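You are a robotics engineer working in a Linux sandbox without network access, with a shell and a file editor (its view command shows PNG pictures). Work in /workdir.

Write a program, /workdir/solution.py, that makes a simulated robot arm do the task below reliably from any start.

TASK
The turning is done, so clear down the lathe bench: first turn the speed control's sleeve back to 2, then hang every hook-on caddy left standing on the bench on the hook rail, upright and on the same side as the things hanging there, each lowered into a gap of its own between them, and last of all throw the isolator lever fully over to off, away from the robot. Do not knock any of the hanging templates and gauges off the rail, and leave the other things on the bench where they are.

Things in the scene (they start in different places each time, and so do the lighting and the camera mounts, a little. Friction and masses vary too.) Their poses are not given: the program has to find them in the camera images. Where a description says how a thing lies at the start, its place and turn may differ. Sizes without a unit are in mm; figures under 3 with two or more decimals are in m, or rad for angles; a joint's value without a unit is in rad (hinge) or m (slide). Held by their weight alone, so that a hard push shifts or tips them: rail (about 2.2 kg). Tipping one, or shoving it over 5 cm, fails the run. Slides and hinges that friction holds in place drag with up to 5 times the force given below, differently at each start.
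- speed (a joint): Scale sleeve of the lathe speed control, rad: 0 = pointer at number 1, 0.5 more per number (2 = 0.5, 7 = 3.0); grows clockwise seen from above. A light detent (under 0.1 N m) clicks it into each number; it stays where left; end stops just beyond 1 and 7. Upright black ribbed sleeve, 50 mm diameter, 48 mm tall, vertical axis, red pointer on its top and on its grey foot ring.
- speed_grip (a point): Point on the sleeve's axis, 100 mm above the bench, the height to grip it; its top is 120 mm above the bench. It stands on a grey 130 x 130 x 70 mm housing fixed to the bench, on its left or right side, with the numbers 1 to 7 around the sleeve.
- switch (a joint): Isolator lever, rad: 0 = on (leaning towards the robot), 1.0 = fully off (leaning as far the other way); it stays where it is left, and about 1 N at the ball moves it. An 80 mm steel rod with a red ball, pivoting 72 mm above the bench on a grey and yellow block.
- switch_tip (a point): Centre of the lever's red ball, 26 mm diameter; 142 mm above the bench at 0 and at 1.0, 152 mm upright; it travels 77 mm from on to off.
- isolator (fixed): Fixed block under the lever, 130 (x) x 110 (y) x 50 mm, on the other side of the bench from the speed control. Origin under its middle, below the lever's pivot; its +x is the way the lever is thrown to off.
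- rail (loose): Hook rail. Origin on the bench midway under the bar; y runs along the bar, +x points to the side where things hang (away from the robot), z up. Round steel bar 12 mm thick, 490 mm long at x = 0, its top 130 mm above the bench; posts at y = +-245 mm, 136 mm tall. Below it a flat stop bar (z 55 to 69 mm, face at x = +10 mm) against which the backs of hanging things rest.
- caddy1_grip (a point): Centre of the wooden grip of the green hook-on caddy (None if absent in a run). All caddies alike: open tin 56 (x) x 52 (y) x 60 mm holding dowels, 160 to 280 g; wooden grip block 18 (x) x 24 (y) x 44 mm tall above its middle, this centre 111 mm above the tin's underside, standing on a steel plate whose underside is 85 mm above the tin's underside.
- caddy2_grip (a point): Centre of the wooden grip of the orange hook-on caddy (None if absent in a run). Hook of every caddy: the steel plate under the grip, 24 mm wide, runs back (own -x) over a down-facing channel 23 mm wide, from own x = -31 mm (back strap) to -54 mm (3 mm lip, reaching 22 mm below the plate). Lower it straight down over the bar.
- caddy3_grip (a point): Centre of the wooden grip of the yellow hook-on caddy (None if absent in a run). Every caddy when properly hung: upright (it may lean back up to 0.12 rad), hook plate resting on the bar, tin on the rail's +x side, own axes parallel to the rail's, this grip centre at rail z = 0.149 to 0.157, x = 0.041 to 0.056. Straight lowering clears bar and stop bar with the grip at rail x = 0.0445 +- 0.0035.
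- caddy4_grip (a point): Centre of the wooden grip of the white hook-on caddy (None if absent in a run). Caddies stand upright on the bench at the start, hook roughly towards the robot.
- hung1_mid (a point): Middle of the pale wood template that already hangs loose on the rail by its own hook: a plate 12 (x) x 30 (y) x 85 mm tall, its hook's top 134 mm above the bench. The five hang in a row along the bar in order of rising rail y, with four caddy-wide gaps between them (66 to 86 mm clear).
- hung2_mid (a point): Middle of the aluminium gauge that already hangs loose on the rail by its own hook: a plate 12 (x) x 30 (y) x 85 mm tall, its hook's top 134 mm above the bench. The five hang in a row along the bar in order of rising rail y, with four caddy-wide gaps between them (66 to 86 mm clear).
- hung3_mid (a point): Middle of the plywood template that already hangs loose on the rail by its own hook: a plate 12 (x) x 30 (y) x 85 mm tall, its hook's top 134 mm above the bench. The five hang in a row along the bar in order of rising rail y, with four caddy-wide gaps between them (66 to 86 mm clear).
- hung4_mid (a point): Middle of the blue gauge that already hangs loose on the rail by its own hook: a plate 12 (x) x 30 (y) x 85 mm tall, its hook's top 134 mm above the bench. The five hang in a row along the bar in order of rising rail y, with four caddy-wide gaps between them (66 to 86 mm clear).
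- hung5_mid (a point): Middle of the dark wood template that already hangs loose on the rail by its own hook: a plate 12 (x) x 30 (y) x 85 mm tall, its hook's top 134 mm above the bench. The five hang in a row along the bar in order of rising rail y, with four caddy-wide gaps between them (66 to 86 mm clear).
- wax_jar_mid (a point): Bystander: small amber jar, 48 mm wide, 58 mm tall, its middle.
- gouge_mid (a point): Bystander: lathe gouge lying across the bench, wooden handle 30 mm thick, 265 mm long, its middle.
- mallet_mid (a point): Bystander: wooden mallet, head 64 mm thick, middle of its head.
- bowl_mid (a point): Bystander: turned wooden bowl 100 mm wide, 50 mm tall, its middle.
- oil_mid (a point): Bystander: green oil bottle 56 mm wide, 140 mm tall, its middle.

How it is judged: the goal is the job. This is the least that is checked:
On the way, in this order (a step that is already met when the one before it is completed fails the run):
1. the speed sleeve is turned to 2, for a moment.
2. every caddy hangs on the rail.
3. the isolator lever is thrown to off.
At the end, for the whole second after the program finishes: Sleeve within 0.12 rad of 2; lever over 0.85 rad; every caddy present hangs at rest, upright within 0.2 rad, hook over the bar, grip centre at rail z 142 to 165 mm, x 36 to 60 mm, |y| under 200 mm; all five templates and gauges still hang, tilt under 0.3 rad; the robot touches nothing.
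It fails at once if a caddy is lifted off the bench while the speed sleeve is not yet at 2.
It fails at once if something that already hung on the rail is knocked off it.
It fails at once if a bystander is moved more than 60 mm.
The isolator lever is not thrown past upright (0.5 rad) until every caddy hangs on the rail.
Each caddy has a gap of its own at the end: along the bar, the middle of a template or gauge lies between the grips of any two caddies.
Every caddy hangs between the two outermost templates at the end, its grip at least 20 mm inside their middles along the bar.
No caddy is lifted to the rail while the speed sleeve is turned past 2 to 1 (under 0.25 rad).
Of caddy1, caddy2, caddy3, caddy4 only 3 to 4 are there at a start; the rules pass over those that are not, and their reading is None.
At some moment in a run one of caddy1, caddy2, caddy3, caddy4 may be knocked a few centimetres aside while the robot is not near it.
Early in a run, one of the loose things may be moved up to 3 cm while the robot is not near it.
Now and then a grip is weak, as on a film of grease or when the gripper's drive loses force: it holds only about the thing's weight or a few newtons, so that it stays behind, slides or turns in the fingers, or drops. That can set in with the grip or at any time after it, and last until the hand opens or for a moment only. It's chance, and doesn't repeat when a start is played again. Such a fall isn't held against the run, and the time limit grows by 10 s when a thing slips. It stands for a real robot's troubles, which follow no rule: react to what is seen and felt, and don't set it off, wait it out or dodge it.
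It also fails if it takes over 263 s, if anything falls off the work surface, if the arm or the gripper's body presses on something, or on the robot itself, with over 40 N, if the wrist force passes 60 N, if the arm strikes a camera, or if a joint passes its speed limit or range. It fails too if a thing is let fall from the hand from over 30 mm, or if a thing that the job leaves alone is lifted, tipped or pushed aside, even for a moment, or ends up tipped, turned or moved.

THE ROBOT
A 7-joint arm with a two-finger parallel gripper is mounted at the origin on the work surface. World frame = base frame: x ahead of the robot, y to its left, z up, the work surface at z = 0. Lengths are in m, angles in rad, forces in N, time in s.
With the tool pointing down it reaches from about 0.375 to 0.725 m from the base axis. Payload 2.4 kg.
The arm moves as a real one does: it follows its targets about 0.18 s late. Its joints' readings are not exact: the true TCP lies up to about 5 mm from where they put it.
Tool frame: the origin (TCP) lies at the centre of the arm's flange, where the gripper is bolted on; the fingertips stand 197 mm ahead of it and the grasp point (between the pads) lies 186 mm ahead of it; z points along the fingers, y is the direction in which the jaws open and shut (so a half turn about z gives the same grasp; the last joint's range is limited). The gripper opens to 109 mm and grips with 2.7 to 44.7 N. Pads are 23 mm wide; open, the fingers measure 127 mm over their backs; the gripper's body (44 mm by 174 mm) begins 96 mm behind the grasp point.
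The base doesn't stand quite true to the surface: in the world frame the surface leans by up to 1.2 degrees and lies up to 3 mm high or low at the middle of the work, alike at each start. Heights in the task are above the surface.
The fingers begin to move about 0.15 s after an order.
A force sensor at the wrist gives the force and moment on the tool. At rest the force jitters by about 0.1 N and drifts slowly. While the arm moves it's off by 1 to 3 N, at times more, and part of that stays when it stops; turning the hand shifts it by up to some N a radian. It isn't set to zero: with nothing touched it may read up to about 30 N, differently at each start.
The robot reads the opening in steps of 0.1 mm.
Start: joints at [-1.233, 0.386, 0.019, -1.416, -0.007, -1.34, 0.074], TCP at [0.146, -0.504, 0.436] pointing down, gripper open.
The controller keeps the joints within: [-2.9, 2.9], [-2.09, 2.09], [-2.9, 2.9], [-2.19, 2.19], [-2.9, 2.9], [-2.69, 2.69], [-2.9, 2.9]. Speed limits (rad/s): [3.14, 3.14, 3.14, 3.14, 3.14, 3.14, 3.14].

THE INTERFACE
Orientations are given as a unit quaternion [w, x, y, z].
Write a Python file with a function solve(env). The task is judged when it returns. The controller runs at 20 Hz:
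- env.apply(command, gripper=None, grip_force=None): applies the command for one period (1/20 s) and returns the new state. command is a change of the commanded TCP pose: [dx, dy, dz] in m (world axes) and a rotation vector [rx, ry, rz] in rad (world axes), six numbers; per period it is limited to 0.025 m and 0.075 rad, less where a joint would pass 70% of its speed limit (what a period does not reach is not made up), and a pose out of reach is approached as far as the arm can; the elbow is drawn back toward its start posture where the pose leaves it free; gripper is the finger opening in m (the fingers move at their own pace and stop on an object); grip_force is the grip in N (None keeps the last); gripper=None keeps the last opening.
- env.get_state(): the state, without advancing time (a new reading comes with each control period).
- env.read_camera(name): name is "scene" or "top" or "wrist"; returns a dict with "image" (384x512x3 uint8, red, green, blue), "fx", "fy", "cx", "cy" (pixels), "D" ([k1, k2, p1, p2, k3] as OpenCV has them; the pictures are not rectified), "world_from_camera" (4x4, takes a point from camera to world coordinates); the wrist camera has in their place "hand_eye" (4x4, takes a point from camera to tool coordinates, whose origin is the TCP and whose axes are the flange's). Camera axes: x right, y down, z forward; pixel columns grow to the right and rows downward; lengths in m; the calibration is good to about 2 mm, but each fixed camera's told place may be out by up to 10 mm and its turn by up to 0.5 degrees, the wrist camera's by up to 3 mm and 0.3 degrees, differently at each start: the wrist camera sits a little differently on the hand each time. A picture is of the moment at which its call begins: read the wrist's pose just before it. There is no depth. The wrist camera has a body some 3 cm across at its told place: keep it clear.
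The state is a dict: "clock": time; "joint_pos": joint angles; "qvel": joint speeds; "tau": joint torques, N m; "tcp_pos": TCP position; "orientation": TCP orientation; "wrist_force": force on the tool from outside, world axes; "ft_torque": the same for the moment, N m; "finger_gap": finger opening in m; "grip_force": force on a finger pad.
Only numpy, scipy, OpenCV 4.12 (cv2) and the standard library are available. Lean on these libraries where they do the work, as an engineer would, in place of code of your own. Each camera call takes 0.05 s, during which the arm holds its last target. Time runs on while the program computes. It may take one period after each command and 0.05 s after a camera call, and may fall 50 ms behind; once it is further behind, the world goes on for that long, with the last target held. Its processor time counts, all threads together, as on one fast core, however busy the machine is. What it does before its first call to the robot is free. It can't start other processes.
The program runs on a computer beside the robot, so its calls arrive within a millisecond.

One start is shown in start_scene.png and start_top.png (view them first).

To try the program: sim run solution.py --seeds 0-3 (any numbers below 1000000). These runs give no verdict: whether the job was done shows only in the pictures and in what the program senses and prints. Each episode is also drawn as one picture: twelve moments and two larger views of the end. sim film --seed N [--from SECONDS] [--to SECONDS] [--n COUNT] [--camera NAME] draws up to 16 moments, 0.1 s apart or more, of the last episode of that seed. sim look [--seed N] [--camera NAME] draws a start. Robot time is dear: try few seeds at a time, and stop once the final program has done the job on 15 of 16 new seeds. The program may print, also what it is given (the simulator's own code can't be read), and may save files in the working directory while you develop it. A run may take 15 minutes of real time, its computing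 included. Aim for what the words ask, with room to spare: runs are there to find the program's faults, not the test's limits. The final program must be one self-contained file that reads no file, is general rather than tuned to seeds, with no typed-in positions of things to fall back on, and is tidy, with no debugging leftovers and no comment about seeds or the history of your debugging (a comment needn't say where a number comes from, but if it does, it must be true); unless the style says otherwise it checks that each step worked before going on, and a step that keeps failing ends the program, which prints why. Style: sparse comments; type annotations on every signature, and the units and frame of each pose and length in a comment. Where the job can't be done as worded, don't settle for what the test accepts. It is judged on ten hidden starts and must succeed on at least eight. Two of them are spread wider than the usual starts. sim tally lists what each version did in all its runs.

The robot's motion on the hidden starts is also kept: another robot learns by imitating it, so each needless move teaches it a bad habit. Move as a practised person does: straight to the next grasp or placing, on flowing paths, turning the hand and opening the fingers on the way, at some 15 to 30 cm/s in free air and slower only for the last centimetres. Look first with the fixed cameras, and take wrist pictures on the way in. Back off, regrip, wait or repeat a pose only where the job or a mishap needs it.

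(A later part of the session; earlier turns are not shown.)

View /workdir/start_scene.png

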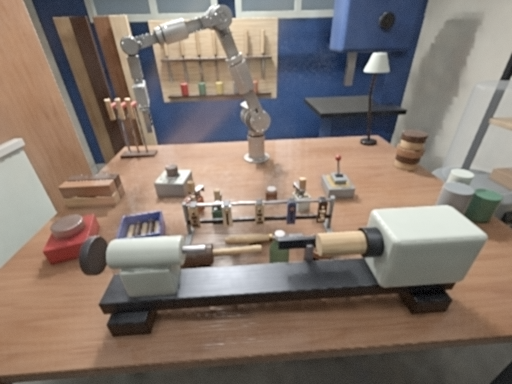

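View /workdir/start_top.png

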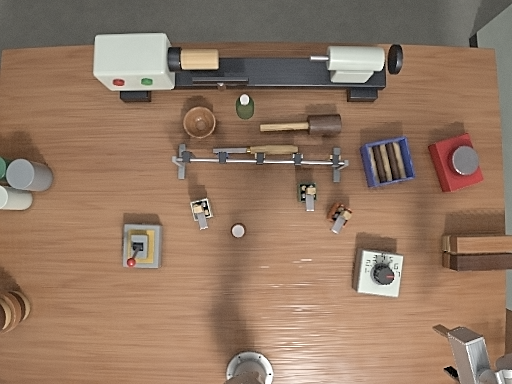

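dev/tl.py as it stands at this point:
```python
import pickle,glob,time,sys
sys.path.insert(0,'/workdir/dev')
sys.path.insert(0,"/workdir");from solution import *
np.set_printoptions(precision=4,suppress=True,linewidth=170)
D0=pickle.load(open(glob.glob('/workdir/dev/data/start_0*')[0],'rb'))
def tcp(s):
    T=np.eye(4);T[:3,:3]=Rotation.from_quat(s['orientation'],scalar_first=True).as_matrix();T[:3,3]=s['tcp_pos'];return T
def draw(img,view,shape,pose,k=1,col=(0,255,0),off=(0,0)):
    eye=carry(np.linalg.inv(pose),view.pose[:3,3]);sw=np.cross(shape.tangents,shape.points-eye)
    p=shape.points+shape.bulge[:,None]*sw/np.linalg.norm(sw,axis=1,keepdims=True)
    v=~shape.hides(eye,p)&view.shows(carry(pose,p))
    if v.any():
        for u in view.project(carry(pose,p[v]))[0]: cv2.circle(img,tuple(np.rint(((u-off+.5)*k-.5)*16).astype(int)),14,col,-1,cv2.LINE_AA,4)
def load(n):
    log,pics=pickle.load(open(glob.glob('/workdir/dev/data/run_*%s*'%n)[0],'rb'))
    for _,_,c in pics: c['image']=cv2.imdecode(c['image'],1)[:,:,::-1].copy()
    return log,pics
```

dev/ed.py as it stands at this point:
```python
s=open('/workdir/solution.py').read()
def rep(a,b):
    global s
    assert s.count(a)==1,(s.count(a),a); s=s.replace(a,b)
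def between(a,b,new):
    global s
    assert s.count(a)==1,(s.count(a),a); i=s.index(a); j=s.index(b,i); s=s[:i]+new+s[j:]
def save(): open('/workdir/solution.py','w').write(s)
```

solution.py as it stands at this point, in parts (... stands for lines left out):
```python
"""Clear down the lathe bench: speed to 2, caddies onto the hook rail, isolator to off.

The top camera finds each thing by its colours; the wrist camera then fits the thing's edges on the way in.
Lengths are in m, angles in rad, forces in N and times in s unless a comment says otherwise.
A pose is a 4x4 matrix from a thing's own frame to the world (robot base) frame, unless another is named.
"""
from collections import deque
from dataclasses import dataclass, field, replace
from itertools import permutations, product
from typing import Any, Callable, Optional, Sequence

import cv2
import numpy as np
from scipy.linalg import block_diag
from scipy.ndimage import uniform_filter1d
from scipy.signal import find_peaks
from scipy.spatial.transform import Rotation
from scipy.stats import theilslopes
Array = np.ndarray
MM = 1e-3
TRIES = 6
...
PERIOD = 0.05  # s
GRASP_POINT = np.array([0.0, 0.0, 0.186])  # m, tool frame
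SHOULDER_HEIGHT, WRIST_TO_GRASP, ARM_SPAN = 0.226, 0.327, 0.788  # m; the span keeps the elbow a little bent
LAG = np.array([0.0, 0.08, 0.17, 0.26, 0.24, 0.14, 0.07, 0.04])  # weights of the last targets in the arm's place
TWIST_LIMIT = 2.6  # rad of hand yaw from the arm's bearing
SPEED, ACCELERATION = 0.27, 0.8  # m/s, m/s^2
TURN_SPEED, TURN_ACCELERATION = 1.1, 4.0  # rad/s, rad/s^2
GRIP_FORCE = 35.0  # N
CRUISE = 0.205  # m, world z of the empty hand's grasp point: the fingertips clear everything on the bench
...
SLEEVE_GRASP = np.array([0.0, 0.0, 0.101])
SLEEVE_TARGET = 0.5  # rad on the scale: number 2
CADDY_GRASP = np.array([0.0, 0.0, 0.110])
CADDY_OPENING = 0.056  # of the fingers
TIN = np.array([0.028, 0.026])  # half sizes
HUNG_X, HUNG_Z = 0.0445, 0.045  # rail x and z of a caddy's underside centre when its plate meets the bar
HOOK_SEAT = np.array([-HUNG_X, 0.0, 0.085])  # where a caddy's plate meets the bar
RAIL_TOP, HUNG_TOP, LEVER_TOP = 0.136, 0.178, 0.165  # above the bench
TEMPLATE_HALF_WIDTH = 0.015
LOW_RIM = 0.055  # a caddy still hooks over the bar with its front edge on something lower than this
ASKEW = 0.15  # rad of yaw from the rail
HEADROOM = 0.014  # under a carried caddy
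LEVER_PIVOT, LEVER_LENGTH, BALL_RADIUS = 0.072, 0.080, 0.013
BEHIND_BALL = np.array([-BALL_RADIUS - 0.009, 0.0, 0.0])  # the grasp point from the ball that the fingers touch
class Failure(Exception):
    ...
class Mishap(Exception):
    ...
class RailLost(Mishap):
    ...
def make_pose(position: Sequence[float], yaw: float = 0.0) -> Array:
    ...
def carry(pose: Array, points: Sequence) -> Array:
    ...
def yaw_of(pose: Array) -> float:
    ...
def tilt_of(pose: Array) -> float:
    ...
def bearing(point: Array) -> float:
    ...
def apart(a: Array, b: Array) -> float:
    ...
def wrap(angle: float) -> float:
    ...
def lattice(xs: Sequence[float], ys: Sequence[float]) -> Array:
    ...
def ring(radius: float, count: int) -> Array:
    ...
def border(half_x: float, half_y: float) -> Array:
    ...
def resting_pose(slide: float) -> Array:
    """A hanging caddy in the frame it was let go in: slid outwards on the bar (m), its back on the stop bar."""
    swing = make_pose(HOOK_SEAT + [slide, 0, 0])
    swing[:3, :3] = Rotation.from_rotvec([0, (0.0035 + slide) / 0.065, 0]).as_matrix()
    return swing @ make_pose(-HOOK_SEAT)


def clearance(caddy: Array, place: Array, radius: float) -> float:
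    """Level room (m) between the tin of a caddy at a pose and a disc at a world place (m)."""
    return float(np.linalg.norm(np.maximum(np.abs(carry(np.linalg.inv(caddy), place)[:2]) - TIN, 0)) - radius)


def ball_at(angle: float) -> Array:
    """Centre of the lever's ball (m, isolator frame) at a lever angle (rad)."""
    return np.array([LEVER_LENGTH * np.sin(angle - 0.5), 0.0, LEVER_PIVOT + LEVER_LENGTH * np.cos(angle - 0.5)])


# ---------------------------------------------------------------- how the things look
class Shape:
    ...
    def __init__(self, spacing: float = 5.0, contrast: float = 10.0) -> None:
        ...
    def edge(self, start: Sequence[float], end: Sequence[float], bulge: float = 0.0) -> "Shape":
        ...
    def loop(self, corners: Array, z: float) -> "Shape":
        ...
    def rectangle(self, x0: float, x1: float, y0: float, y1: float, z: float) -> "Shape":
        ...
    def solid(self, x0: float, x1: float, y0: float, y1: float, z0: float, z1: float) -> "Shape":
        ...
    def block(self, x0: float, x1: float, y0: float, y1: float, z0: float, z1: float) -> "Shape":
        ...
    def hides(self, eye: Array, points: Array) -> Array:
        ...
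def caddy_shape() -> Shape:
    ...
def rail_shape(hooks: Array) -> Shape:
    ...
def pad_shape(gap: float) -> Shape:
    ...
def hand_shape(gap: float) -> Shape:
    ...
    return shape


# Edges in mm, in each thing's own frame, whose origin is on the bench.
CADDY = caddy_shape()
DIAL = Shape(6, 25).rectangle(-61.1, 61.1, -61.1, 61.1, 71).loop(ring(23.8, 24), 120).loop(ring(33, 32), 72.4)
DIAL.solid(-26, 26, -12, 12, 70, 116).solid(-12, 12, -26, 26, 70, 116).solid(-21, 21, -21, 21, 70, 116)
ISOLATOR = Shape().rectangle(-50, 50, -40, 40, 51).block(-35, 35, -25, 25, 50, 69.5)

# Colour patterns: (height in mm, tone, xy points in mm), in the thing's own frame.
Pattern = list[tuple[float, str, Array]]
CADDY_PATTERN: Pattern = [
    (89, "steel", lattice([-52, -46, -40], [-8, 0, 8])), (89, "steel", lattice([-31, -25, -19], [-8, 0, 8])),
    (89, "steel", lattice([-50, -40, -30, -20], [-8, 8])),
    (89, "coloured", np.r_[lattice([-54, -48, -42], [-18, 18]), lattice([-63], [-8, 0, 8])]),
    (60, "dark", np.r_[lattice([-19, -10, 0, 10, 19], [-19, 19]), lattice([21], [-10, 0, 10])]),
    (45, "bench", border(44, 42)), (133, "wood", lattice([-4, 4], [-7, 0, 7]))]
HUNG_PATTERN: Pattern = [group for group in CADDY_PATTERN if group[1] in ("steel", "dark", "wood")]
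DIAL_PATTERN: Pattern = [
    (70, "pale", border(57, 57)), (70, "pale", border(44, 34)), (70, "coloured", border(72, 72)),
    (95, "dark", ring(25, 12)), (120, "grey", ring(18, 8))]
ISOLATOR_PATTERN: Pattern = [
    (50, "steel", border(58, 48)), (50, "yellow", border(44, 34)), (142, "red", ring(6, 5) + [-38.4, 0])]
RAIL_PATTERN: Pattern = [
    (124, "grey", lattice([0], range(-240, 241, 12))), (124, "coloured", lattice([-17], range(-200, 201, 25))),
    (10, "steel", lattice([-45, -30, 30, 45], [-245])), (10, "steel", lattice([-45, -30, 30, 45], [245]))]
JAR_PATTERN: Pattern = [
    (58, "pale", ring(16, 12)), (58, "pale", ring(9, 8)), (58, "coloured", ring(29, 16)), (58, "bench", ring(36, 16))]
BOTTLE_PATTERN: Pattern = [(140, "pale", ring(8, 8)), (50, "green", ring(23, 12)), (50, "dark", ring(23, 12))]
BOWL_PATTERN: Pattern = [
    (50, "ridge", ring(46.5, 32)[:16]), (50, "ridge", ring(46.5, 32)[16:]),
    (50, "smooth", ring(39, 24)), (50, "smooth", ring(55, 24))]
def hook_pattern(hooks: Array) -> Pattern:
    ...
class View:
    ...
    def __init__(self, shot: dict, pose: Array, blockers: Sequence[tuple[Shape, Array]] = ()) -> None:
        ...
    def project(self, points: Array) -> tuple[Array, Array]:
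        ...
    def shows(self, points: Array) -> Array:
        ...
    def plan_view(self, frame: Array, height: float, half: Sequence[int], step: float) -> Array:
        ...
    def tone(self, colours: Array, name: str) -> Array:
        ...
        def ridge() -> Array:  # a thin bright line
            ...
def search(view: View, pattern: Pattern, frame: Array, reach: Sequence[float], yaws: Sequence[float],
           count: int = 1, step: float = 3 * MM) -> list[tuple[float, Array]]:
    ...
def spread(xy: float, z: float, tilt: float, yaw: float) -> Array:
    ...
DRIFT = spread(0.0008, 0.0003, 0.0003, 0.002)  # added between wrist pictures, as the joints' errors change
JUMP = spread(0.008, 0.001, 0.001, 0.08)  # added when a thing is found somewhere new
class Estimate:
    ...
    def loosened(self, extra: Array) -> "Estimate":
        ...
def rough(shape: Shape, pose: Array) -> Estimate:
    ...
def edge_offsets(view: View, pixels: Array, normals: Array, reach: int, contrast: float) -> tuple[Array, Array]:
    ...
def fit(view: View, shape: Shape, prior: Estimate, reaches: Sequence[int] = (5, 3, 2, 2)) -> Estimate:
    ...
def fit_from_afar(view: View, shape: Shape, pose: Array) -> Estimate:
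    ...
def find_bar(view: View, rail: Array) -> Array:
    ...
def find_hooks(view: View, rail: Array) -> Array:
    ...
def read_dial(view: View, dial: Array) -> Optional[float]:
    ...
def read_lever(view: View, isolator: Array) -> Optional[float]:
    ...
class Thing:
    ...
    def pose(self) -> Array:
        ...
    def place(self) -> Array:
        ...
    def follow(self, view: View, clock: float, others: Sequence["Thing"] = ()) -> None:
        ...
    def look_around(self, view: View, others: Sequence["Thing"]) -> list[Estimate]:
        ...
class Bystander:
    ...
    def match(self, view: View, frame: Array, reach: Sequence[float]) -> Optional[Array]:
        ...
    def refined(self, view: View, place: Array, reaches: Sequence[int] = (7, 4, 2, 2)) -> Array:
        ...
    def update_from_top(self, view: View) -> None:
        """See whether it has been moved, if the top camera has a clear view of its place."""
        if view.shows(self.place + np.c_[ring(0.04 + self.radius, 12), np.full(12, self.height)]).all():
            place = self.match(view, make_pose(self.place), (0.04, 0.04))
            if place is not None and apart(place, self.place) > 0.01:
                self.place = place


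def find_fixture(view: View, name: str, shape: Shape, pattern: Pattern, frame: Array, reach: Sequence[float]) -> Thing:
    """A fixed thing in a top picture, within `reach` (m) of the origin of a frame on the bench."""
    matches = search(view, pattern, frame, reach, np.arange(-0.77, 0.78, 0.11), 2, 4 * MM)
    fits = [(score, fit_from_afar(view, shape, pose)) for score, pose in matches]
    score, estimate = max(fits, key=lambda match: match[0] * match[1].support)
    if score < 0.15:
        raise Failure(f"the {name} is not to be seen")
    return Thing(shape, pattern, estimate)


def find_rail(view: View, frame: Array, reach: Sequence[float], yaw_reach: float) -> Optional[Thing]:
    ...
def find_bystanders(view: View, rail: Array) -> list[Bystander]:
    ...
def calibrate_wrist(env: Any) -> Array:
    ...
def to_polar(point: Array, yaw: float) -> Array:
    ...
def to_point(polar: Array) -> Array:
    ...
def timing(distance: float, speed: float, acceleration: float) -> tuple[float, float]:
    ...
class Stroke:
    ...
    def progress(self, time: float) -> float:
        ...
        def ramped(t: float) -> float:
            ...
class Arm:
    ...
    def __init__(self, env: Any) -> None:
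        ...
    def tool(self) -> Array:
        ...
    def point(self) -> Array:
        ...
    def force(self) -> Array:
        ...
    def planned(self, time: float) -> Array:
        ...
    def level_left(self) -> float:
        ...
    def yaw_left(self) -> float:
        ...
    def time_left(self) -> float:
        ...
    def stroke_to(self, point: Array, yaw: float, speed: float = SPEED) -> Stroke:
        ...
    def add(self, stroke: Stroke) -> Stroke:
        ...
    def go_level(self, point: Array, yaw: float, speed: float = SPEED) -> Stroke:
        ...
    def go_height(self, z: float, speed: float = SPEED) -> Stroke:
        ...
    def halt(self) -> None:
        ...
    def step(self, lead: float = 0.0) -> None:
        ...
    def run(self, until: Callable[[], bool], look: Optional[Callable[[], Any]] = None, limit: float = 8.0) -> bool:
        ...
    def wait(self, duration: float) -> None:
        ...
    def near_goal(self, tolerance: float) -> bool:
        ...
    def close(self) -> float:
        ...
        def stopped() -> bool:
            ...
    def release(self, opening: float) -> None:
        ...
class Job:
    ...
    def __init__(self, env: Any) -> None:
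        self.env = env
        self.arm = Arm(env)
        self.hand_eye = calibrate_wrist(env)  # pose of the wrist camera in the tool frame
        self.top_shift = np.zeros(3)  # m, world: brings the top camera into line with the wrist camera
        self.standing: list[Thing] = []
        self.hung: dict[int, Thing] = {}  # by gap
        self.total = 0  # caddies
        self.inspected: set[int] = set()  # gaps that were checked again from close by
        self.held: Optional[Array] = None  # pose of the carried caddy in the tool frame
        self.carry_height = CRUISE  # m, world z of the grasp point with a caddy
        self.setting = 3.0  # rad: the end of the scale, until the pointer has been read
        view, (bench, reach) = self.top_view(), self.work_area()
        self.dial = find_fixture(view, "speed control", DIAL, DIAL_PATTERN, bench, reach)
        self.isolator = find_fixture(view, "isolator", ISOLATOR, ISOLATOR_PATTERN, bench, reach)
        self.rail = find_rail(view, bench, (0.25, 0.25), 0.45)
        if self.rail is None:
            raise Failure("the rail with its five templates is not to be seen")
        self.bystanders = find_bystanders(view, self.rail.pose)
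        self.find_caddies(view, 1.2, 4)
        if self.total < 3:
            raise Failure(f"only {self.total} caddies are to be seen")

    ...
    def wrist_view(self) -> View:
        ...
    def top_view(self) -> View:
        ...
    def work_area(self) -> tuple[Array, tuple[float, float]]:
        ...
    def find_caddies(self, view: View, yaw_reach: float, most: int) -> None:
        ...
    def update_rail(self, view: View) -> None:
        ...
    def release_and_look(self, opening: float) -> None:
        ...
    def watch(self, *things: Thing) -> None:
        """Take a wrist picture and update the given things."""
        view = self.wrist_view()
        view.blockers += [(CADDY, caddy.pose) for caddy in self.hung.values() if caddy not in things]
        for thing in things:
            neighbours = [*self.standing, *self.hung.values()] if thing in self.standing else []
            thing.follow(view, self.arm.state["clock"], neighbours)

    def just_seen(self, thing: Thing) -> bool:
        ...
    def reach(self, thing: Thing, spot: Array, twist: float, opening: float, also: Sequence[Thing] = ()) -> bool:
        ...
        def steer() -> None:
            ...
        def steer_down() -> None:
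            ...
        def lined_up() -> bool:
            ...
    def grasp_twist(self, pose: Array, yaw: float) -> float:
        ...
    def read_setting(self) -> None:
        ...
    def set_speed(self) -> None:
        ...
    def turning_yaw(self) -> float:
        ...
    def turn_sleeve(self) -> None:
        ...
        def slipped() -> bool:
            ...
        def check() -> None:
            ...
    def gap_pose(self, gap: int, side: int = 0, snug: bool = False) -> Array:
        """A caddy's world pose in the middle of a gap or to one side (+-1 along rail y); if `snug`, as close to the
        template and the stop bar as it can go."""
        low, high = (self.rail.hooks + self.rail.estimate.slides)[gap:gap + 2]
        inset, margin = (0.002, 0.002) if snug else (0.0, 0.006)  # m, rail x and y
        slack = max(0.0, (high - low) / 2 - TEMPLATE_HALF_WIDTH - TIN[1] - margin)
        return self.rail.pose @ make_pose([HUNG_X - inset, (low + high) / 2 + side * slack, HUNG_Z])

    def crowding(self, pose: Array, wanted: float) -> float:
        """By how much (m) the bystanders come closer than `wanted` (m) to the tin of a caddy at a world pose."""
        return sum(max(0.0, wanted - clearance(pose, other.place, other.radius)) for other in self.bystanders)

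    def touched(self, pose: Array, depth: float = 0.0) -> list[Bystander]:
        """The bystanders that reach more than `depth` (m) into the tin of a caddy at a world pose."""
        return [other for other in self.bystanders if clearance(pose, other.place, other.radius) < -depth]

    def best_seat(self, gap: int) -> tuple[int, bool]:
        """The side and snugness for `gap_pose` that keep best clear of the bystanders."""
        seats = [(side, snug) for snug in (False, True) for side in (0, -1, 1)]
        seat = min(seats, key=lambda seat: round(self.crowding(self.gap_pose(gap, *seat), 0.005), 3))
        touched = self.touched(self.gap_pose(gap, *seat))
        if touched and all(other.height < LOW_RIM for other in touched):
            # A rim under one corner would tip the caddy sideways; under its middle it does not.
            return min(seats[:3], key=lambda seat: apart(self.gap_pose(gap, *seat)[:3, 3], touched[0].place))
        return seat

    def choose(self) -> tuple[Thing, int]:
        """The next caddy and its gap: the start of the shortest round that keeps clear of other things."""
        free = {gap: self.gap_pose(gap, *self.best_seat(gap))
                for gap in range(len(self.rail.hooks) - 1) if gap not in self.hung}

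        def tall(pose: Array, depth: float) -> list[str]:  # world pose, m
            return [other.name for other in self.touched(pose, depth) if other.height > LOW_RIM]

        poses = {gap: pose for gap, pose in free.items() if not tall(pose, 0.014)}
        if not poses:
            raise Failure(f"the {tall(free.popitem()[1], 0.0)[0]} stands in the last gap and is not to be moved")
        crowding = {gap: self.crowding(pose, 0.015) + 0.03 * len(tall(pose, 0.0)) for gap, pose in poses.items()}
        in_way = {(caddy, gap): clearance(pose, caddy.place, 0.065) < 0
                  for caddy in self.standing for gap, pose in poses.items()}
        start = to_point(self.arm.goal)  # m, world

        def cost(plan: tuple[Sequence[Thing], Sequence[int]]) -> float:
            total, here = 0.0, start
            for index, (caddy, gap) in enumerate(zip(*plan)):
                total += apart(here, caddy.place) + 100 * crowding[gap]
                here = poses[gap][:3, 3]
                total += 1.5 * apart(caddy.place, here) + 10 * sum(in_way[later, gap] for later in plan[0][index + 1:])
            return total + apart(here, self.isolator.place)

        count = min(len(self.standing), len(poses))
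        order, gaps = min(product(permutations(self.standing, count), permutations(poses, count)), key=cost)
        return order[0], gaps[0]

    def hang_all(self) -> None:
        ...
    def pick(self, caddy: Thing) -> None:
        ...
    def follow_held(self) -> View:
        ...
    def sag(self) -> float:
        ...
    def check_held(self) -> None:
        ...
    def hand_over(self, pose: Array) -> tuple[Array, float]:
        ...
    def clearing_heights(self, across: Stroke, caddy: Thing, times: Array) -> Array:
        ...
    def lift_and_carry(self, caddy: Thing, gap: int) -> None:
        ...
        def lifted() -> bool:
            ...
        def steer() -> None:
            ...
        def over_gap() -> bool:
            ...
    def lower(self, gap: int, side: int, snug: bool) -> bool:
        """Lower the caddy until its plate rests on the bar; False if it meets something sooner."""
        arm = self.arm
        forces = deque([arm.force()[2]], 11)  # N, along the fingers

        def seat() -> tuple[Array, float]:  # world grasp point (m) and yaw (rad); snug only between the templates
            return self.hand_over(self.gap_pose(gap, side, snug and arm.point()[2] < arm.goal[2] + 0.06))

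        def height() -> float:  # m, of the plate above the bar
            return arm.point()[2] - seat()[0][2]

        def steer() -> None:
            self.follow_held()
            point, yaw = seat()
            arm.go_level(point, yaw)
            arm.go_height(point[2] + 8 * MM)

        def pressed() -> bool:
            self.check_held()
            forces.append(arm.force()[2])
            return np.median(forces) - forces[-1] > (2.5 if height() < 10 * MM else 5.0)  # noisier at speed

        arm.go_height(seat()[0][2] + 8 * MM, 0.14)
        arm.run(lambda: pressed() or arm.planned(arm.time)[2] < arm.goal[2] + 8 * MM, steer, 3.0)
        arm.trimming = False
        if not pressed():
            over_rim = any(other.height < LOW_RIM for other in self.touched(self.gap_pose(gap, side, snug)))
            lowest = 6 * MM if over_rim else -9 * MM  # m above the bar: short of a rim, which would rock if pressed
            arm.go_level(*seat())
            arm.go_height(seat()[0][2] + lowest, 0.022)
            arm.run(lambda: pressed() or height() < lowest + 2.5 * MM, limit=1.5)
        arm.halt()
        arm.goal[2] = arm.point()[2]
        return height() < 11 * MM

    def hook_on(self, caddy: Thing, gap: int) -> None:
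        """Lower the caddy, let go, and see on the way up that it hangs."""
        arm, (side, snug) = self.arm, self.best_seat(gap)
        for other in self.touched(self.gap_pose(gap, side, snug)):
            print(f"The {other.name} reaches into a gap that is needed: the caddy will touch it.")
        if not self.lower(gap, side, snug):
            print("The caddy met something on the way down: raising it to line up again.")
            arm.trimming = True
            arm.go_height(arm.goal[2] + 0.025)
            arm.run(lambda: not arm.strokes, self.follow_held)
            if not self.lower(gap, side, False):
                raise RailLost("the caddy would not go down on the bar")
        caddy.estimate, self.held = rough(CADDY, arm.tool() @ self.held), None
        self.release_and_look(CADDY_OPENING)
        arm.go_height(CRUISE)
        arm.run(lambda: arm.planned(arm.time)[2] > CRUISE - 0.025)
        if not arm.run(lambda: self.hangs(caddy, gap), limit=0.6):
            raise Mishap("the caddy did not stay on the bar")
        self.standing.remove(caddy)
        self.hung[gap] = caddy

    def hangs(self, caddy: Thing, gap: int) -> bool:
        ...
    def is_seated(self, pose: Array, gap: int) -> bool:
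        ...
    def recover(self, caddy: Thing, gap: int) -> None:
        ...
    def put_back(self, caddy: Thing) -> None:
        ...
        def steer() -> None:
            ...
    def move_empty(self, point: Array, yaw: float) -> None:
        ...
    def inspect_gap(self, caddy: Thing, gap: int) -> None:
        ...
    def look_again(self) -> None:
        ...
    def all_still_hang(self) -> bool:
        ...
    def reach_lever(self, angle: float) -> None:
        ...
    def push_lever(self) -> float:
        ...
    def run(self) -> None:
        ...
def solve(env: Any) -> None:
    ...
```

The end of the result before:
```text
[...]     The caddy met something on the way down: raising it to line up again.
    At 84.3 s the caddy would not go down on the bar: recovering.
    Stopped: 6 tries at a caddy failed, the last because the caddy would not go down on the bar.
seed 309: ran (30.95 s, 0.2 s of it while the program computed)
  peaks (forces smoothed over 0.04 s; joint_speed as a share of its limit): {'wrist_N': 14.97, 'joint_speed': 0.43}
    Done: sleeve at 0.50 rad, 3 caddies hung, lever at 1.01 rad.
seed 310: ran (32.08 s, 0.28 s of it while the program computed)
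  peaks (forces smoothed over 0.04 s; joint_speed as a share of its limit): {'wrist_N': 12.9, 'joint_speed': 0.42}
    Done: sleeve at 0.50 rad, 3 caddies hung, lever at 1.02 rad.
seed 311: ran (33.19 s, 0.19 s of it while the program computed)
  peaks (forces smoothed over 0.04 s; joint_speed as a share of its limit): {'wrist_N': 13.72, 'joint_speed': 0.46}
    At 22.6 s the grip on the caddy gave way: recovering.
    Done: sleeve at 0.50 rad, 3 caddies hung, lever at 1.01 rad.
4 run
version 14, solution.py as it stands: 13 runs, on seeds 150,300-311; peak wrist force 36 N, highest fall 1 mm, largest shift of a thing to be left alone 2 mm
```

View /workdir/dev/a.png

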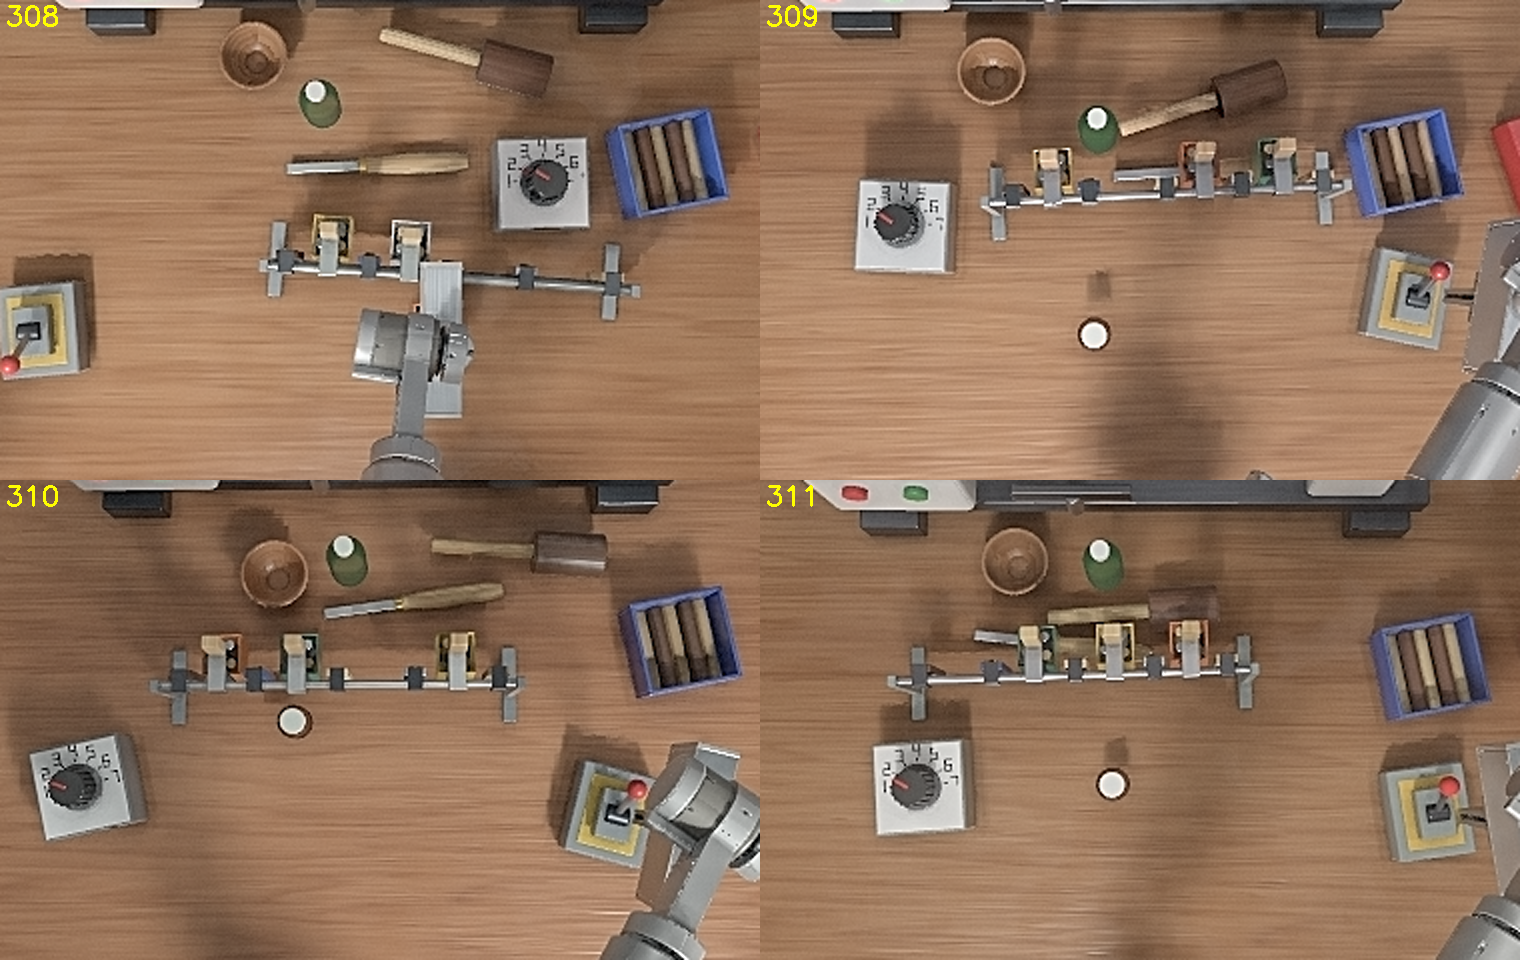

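```bash
cd /workdir; for s in 308 304 311 302; do f=$(sim look --seed $s --camera top | awk '{print $2}'); cp $f dev/looks/top_$s.png; done; sim film --seed 308 --camera wrist --from 10.5 --to 13 --n 6; cd dev; cat > t34.py <<'E'
from tl import *
class Env:
    def __init__(s,im): s.im=im
    def get_state(s): return D0['state']
    def read_camera(s,n): return dict(D0[n],image=s.im) if n=='top' else D0[n]
c=[]
for f in sorted(glob.glob('/workdir/dev/looks/top_*')):
    j=Job(Env(cv2.imread(f)[:,:,::-1].copy()));I=np.linalg.inv(j.rail.pose)
    for nm,t,h in (('dial',j.dial,(65,65)),('iso',j.isolator,(65,55))):
        P=carry(t.pose,np.c_[np.r_[lattice(np.linspace(-1,1,27)*h[0],[-h[1],h[1]]),lattice([-h[0],h[0]],np.linspace(-1,1,27)*h[1])],np.zeros(108)]*MM)
        C=[min(clearance(j.gap_pose(g),p,0) for p in P) for g in range(4)]
        if min(C)<.04: print(f[-7:-4],nm,j.total,np.round(np.array(C)*1e3),(carry(I,t.place)*1e3).round(),round(yaw_of(I@t.pose),2),j.rail.hooks)
    if f[-7:-4] in('308','304','311','302'):
        i=j.top_view().plan_view(j.rail.pose@make_pose([.07,0,0]),.05,(110,280),MM)[::-1,::-1,::-1].copy()
        for g in range(4):
            y=carry(I,j.gap_pose(g)[:3,3])[1]*1e3;cv2.rectangle(i,(int(280-y-26),int(110-2.5)),(int(280-y+26),int(110+53.5)),(0,255,0),1)
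        c.append(cv2.resize(i,None,fx=1.5,fy=1.5))
cv2.imwrite('a.png',np.vstack([np.hstack(c[:2]),np.hstack(c[2:])]))
E
python t34.py
```

View /workdir/dev/a.png

```text
picture: /workdir/pics/part_10_308.png
308 dial 3 [  4.   1.  96. 203.] [ 141. -125.    0.] 0.04 [-0.212 -0.098  0.006  0.112  0.221]
```

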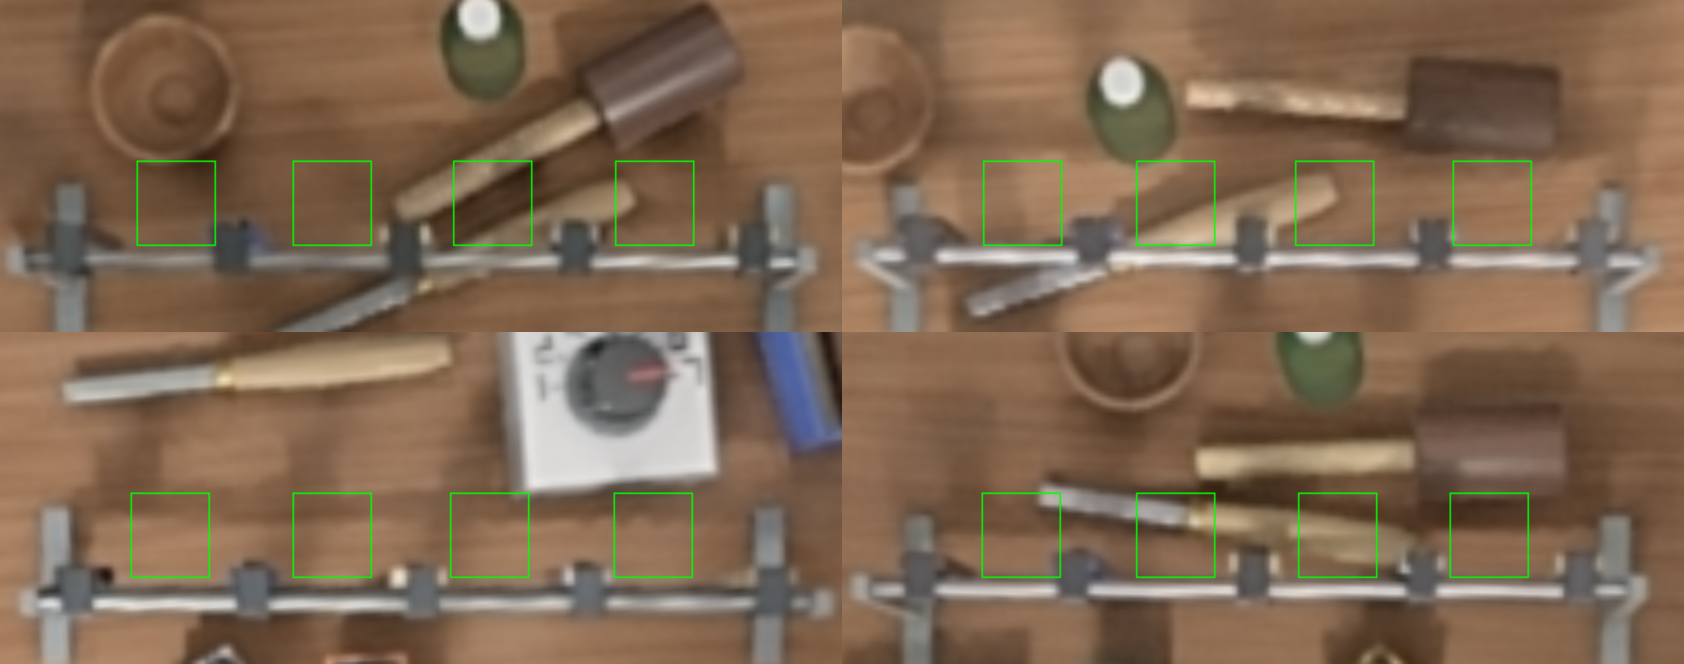

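```bash
cd /workdir/dev; cp ../solution.py sol_v14.py; python - <<'E'
from ed import *
between('def clearance(','def ball_at','''def clearance(caddy: Array, points: Array, radius: float) -> float:
    """Level room (m) between the tin of a caddy at a world pose and discs about world points (m); < 0 is overlap."""
    beyond = np.abs(carry(np.linalg.inv(caddy), points)[..., :2]) - TIN
    return float(np.min(np.linalg.norm(np.maximum(beyond, 0), axis=-1) + np.minimum(beyond.max(-1), 0)) - radius)


''')
rep('''ISOLATOR = Shape().rectangle(-50, 50, -40, 40, 51).block(-35, 35, -25, 25, 50, 69.5)
''','''ISOLATOR = Shape().rectangle(-50, 50, -40, 40, 51).block(-35, 35, -25, 25, 50, 69.5)
DIAL_OUTLINE, ISOLATOR_OUTLINE = Shape(2).rectangle(-65, 65, -65, 65, 0), Shape(2).rectangle(-65, 65, -55, 55, 0)
''')
between('    def crowding(','    def best_seat','''    def neighbours(self, pose: Array) -> list[Neighbour]:
        """The things that a caddy hanging at a world pose could touch."""
        blocks = (("speed control", self.dial, DIAL_OUTLINE, 0.07), ("isolator", self.isolator, ISOLATOR_OUTLINE, 0.05))
        return ([Neighbour(other.name, other.place, other.height, clearance(pose, other.place, other.radius))
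                 for other in self.bystanders]
                + [Neighbour(name, block.place, height, clearance(pose, carry(block.pose, outline.points), 0.0))
                   for name, block, outline, height in blocks])

    def crowding(self, pose: Array, wanted: float) -> float:
        """By how much (m) things come closer than `wanted` (m) to the tin of a caddy at a world pose."""
        return sum(max(0.0, wanted - other.room) for other in self.neighbours(pose))

    def touched(self, pose: Array, depth: float = 0.0) -> list[Neighbour]:
        """The things that reach more than `depth` (m) into the tin of a caddy at a world pose."""
        return [other for other in self.neighbours(pose) if other.room < -depth]

''')
rep('keep best clear of the bystanders."""\n','keep best clear of other things."""\n        if not self.crowding(self.gap_pose(gap), 0.005):\n            return 0, False\n')
rep('''def find_fixture(''','''class Neighbour(NamedTuple):
    """A thing near a hanging caddy."""
    name: str
    place: Array  # m, world
    height: float  # m
    room: float  # m between it and the tin


def find_fixture(''')
rep('import Any, Callable, Optional','import Any, Callable, NamedTuple, Optional')
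rep('from collections import deque','from collections import Counter, deque')
rep('stands in the last gap and is not to be moved','stands in the way in the last gap')
rep('''                total += apart(here, caddy.place) + 100 * crowding[gap]
''','''                total += apart(here, caddy.place) + 100 * crowding[gap] + 10 * self.refusals[gap]
''')
rep('''        self.held: Optional[Array] = None''','''        self.refusals: Counter[int] = Counter()  # by gap: how often a caddy would not go down in it
        self.held: Optional[Array] = None''')
rep('''            if not self.lower(gap, side, False):
''','''            if not self.lower(gap, side, not snug):
                self.refusals[gap] += 1
''')
rep('''        arm.go_height(seat()[0][2] + 8 * MM, 0.14)
''','''        tight = self.crowding(self.gap_pose(gap, side, snug), 0.004) > 0 or self.refusals[gap] > 0
        arm.go_height(seat()[0][2] + 8 * MM, 0.08 if tight else 0.14)
''')
rep('''            neighbours = [*self.standing, *self.hung.values()] if thing in self.standing else []
            thing.follow(view, self.arm.state["clock"], neighbours)''','''            alike = [*self.standing, *self.hung.values()] if thing in self.standing else []
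            thing.follow(view, self.arm.state["clock"], alike)''')
save()
E
awk 'length>120' ../solution.py; cd ..; time (for s in $(seq 400 539); do f=$(sim look --seed $s --camera top | awk '{print $2}'); mv $f dev/looks/top_$s.png; done)
cd dev; cat > t35.py <<'E'
from tl import *
class Env:
    def __init__(s,im): s.im=im
    def get_state(s): return D0['state']
    def read_camera(s,n): return dict(D0[n],image=s.im) if n=='top' else D0[n]
c=[];N=0;K={};T=0;T2=0
for f in sorted(glob.glob('/workdir/dev/looks/top_*')):
    n=f[-7:-4];N+=1;im=cv2.imread(f)
    try: j=Job(Env(im[:,:,::-1].copy()))
    except Failure as e: print(n,'SURVEY',e);continue
    if n[0] in '45':
        v=j.top_view();i=im.copy()
        for t in j.standing: cv2.circle(i,tuple(v.project(t.place[None]+[0,0,.06])[0][0].round().astype(int)),17,(0,255,0),2)
        for t in (j.dial,j.isolator): cv2.circle(i,tuple(v.project(t.place[None]+[0,0,.06])[0][0].round().astype(int)),6,(255,0,255),2)
        for y in j.rail.hooks: cv2.circle(i,tuple(v.project(carry(j.rail.pose,[[0,y,.134]]))[0][0].round().astype(int)),3,(0,0,255),-1)
        i=cv2.resize(i[85:325,70:450],None,fx=.6,fy=.6,interpolation=cv2.INTER_AREA);cv2.putText(i,n,(2,12),0,.45,(0,255,255),1);c.append(i)
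    out=[];tot=j.total;far=max(np.hypot(*t.place[:2]) for t in (*j.standing,j.dial,j.isolator));near=min(np.hypot(*t.place[:2]) for t in (*j.standing,j.dial,j.isolator))
    while j.standing:
        t=time.process_time()
        try: cd,g=j.choose()
        except Failure as x: out.append('STOP '+str(x));break
        T=max(T,time.process_time()-t);j.standing.remove(cd);j.hung[g]=cd;t=time.process_time();s=j.best_seat(g);T2=max(T2,time.process_time()-t)
        out+=['%s %.0f %s'%(o.name,o.room*1e3,s) for o in j.neighbours(j.gap_pose(g,*s)) if o.room<0 or (o.room<.006 and o.name in('isolator','speed control'))]
        far=max(far,np.hypot(*j.gap_pose(g)[:2,3]))
    if out or far>.76 or near<.33: print(n,tot,out,'%.2f %.2f'%(near,far))
print(N,T,T2)
for k in (0,1):
    d=c[70*k:70*k+70];d+=[c[0]*0]*(-len(d)%7);cv2.imwrite('ab'[k]+'.png',np.vstack([np.hstack(d[i:i+7]) for i in range(0,len(d),7)]))
E
python t35.py
```

View /workdir/dev/a.png

View /workdir/dev/b.png

```text
110 4 ['oil bottle -5 (0, True)'] 0.46 0.71
117 4 ['oil bottle -2 (0, True)'] 0.42 0.70
118 4 ['bowl -3 (1, False)'] 0.47 0.76
127 4 ['STOP the oil bottle stands in the way in the last gap'] 0.46 0.73
129 4 ['bowl -6 (-1, False)'] 0.47 0.73
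150 4 ['bowl -17 (1, False)'] 0.46 0.72
203 3 ['bowl -14 (-1, False)'] 0.47 0.72
308 3 ['speed control 6 (0, True)'] 0.46 0.70
409 SURVEY the rail with its five templates is not to be seen
416 4 ['bowl -10 (1, False)'] 0.45 0.73
422 4 ['bowl -27 (1, False)'] 0.52 0.73
429 4 ['STOP the jar stands in the way in the last gap'] 0.44 0.71
443 4 ['oil bottle -9 (1, True)', 'bowl -6 (-1, False)'] 0.43 0.73
445 4 ['bowl -3 (-1, False)'] 0.46 0.72
478 4 ['STOP the jar stands in the way in the last gap'] 0.46 0.67
487 4 ['bowl -6 (1, False)'] 0.44 0.74
488 4 ['bowl -18 (1, False)'] 0.47 0.72
491 4 ['STOP the jar stands in the way in the last gap'] 0.44 0.74
508 4 ['bowl -5 (-1, False)', 'STOP the oil bottle stands in the way in the last gap'] 0.44 0.70
510 4 ['bowl -11 (1, False)', 'oil bottle -7 (0, True)'] 0.44 0.72
212 0.024324680999999515 0.0026318199999995073

real	7m28.232s
user	0m5.938s
sys	0m1.656s
```

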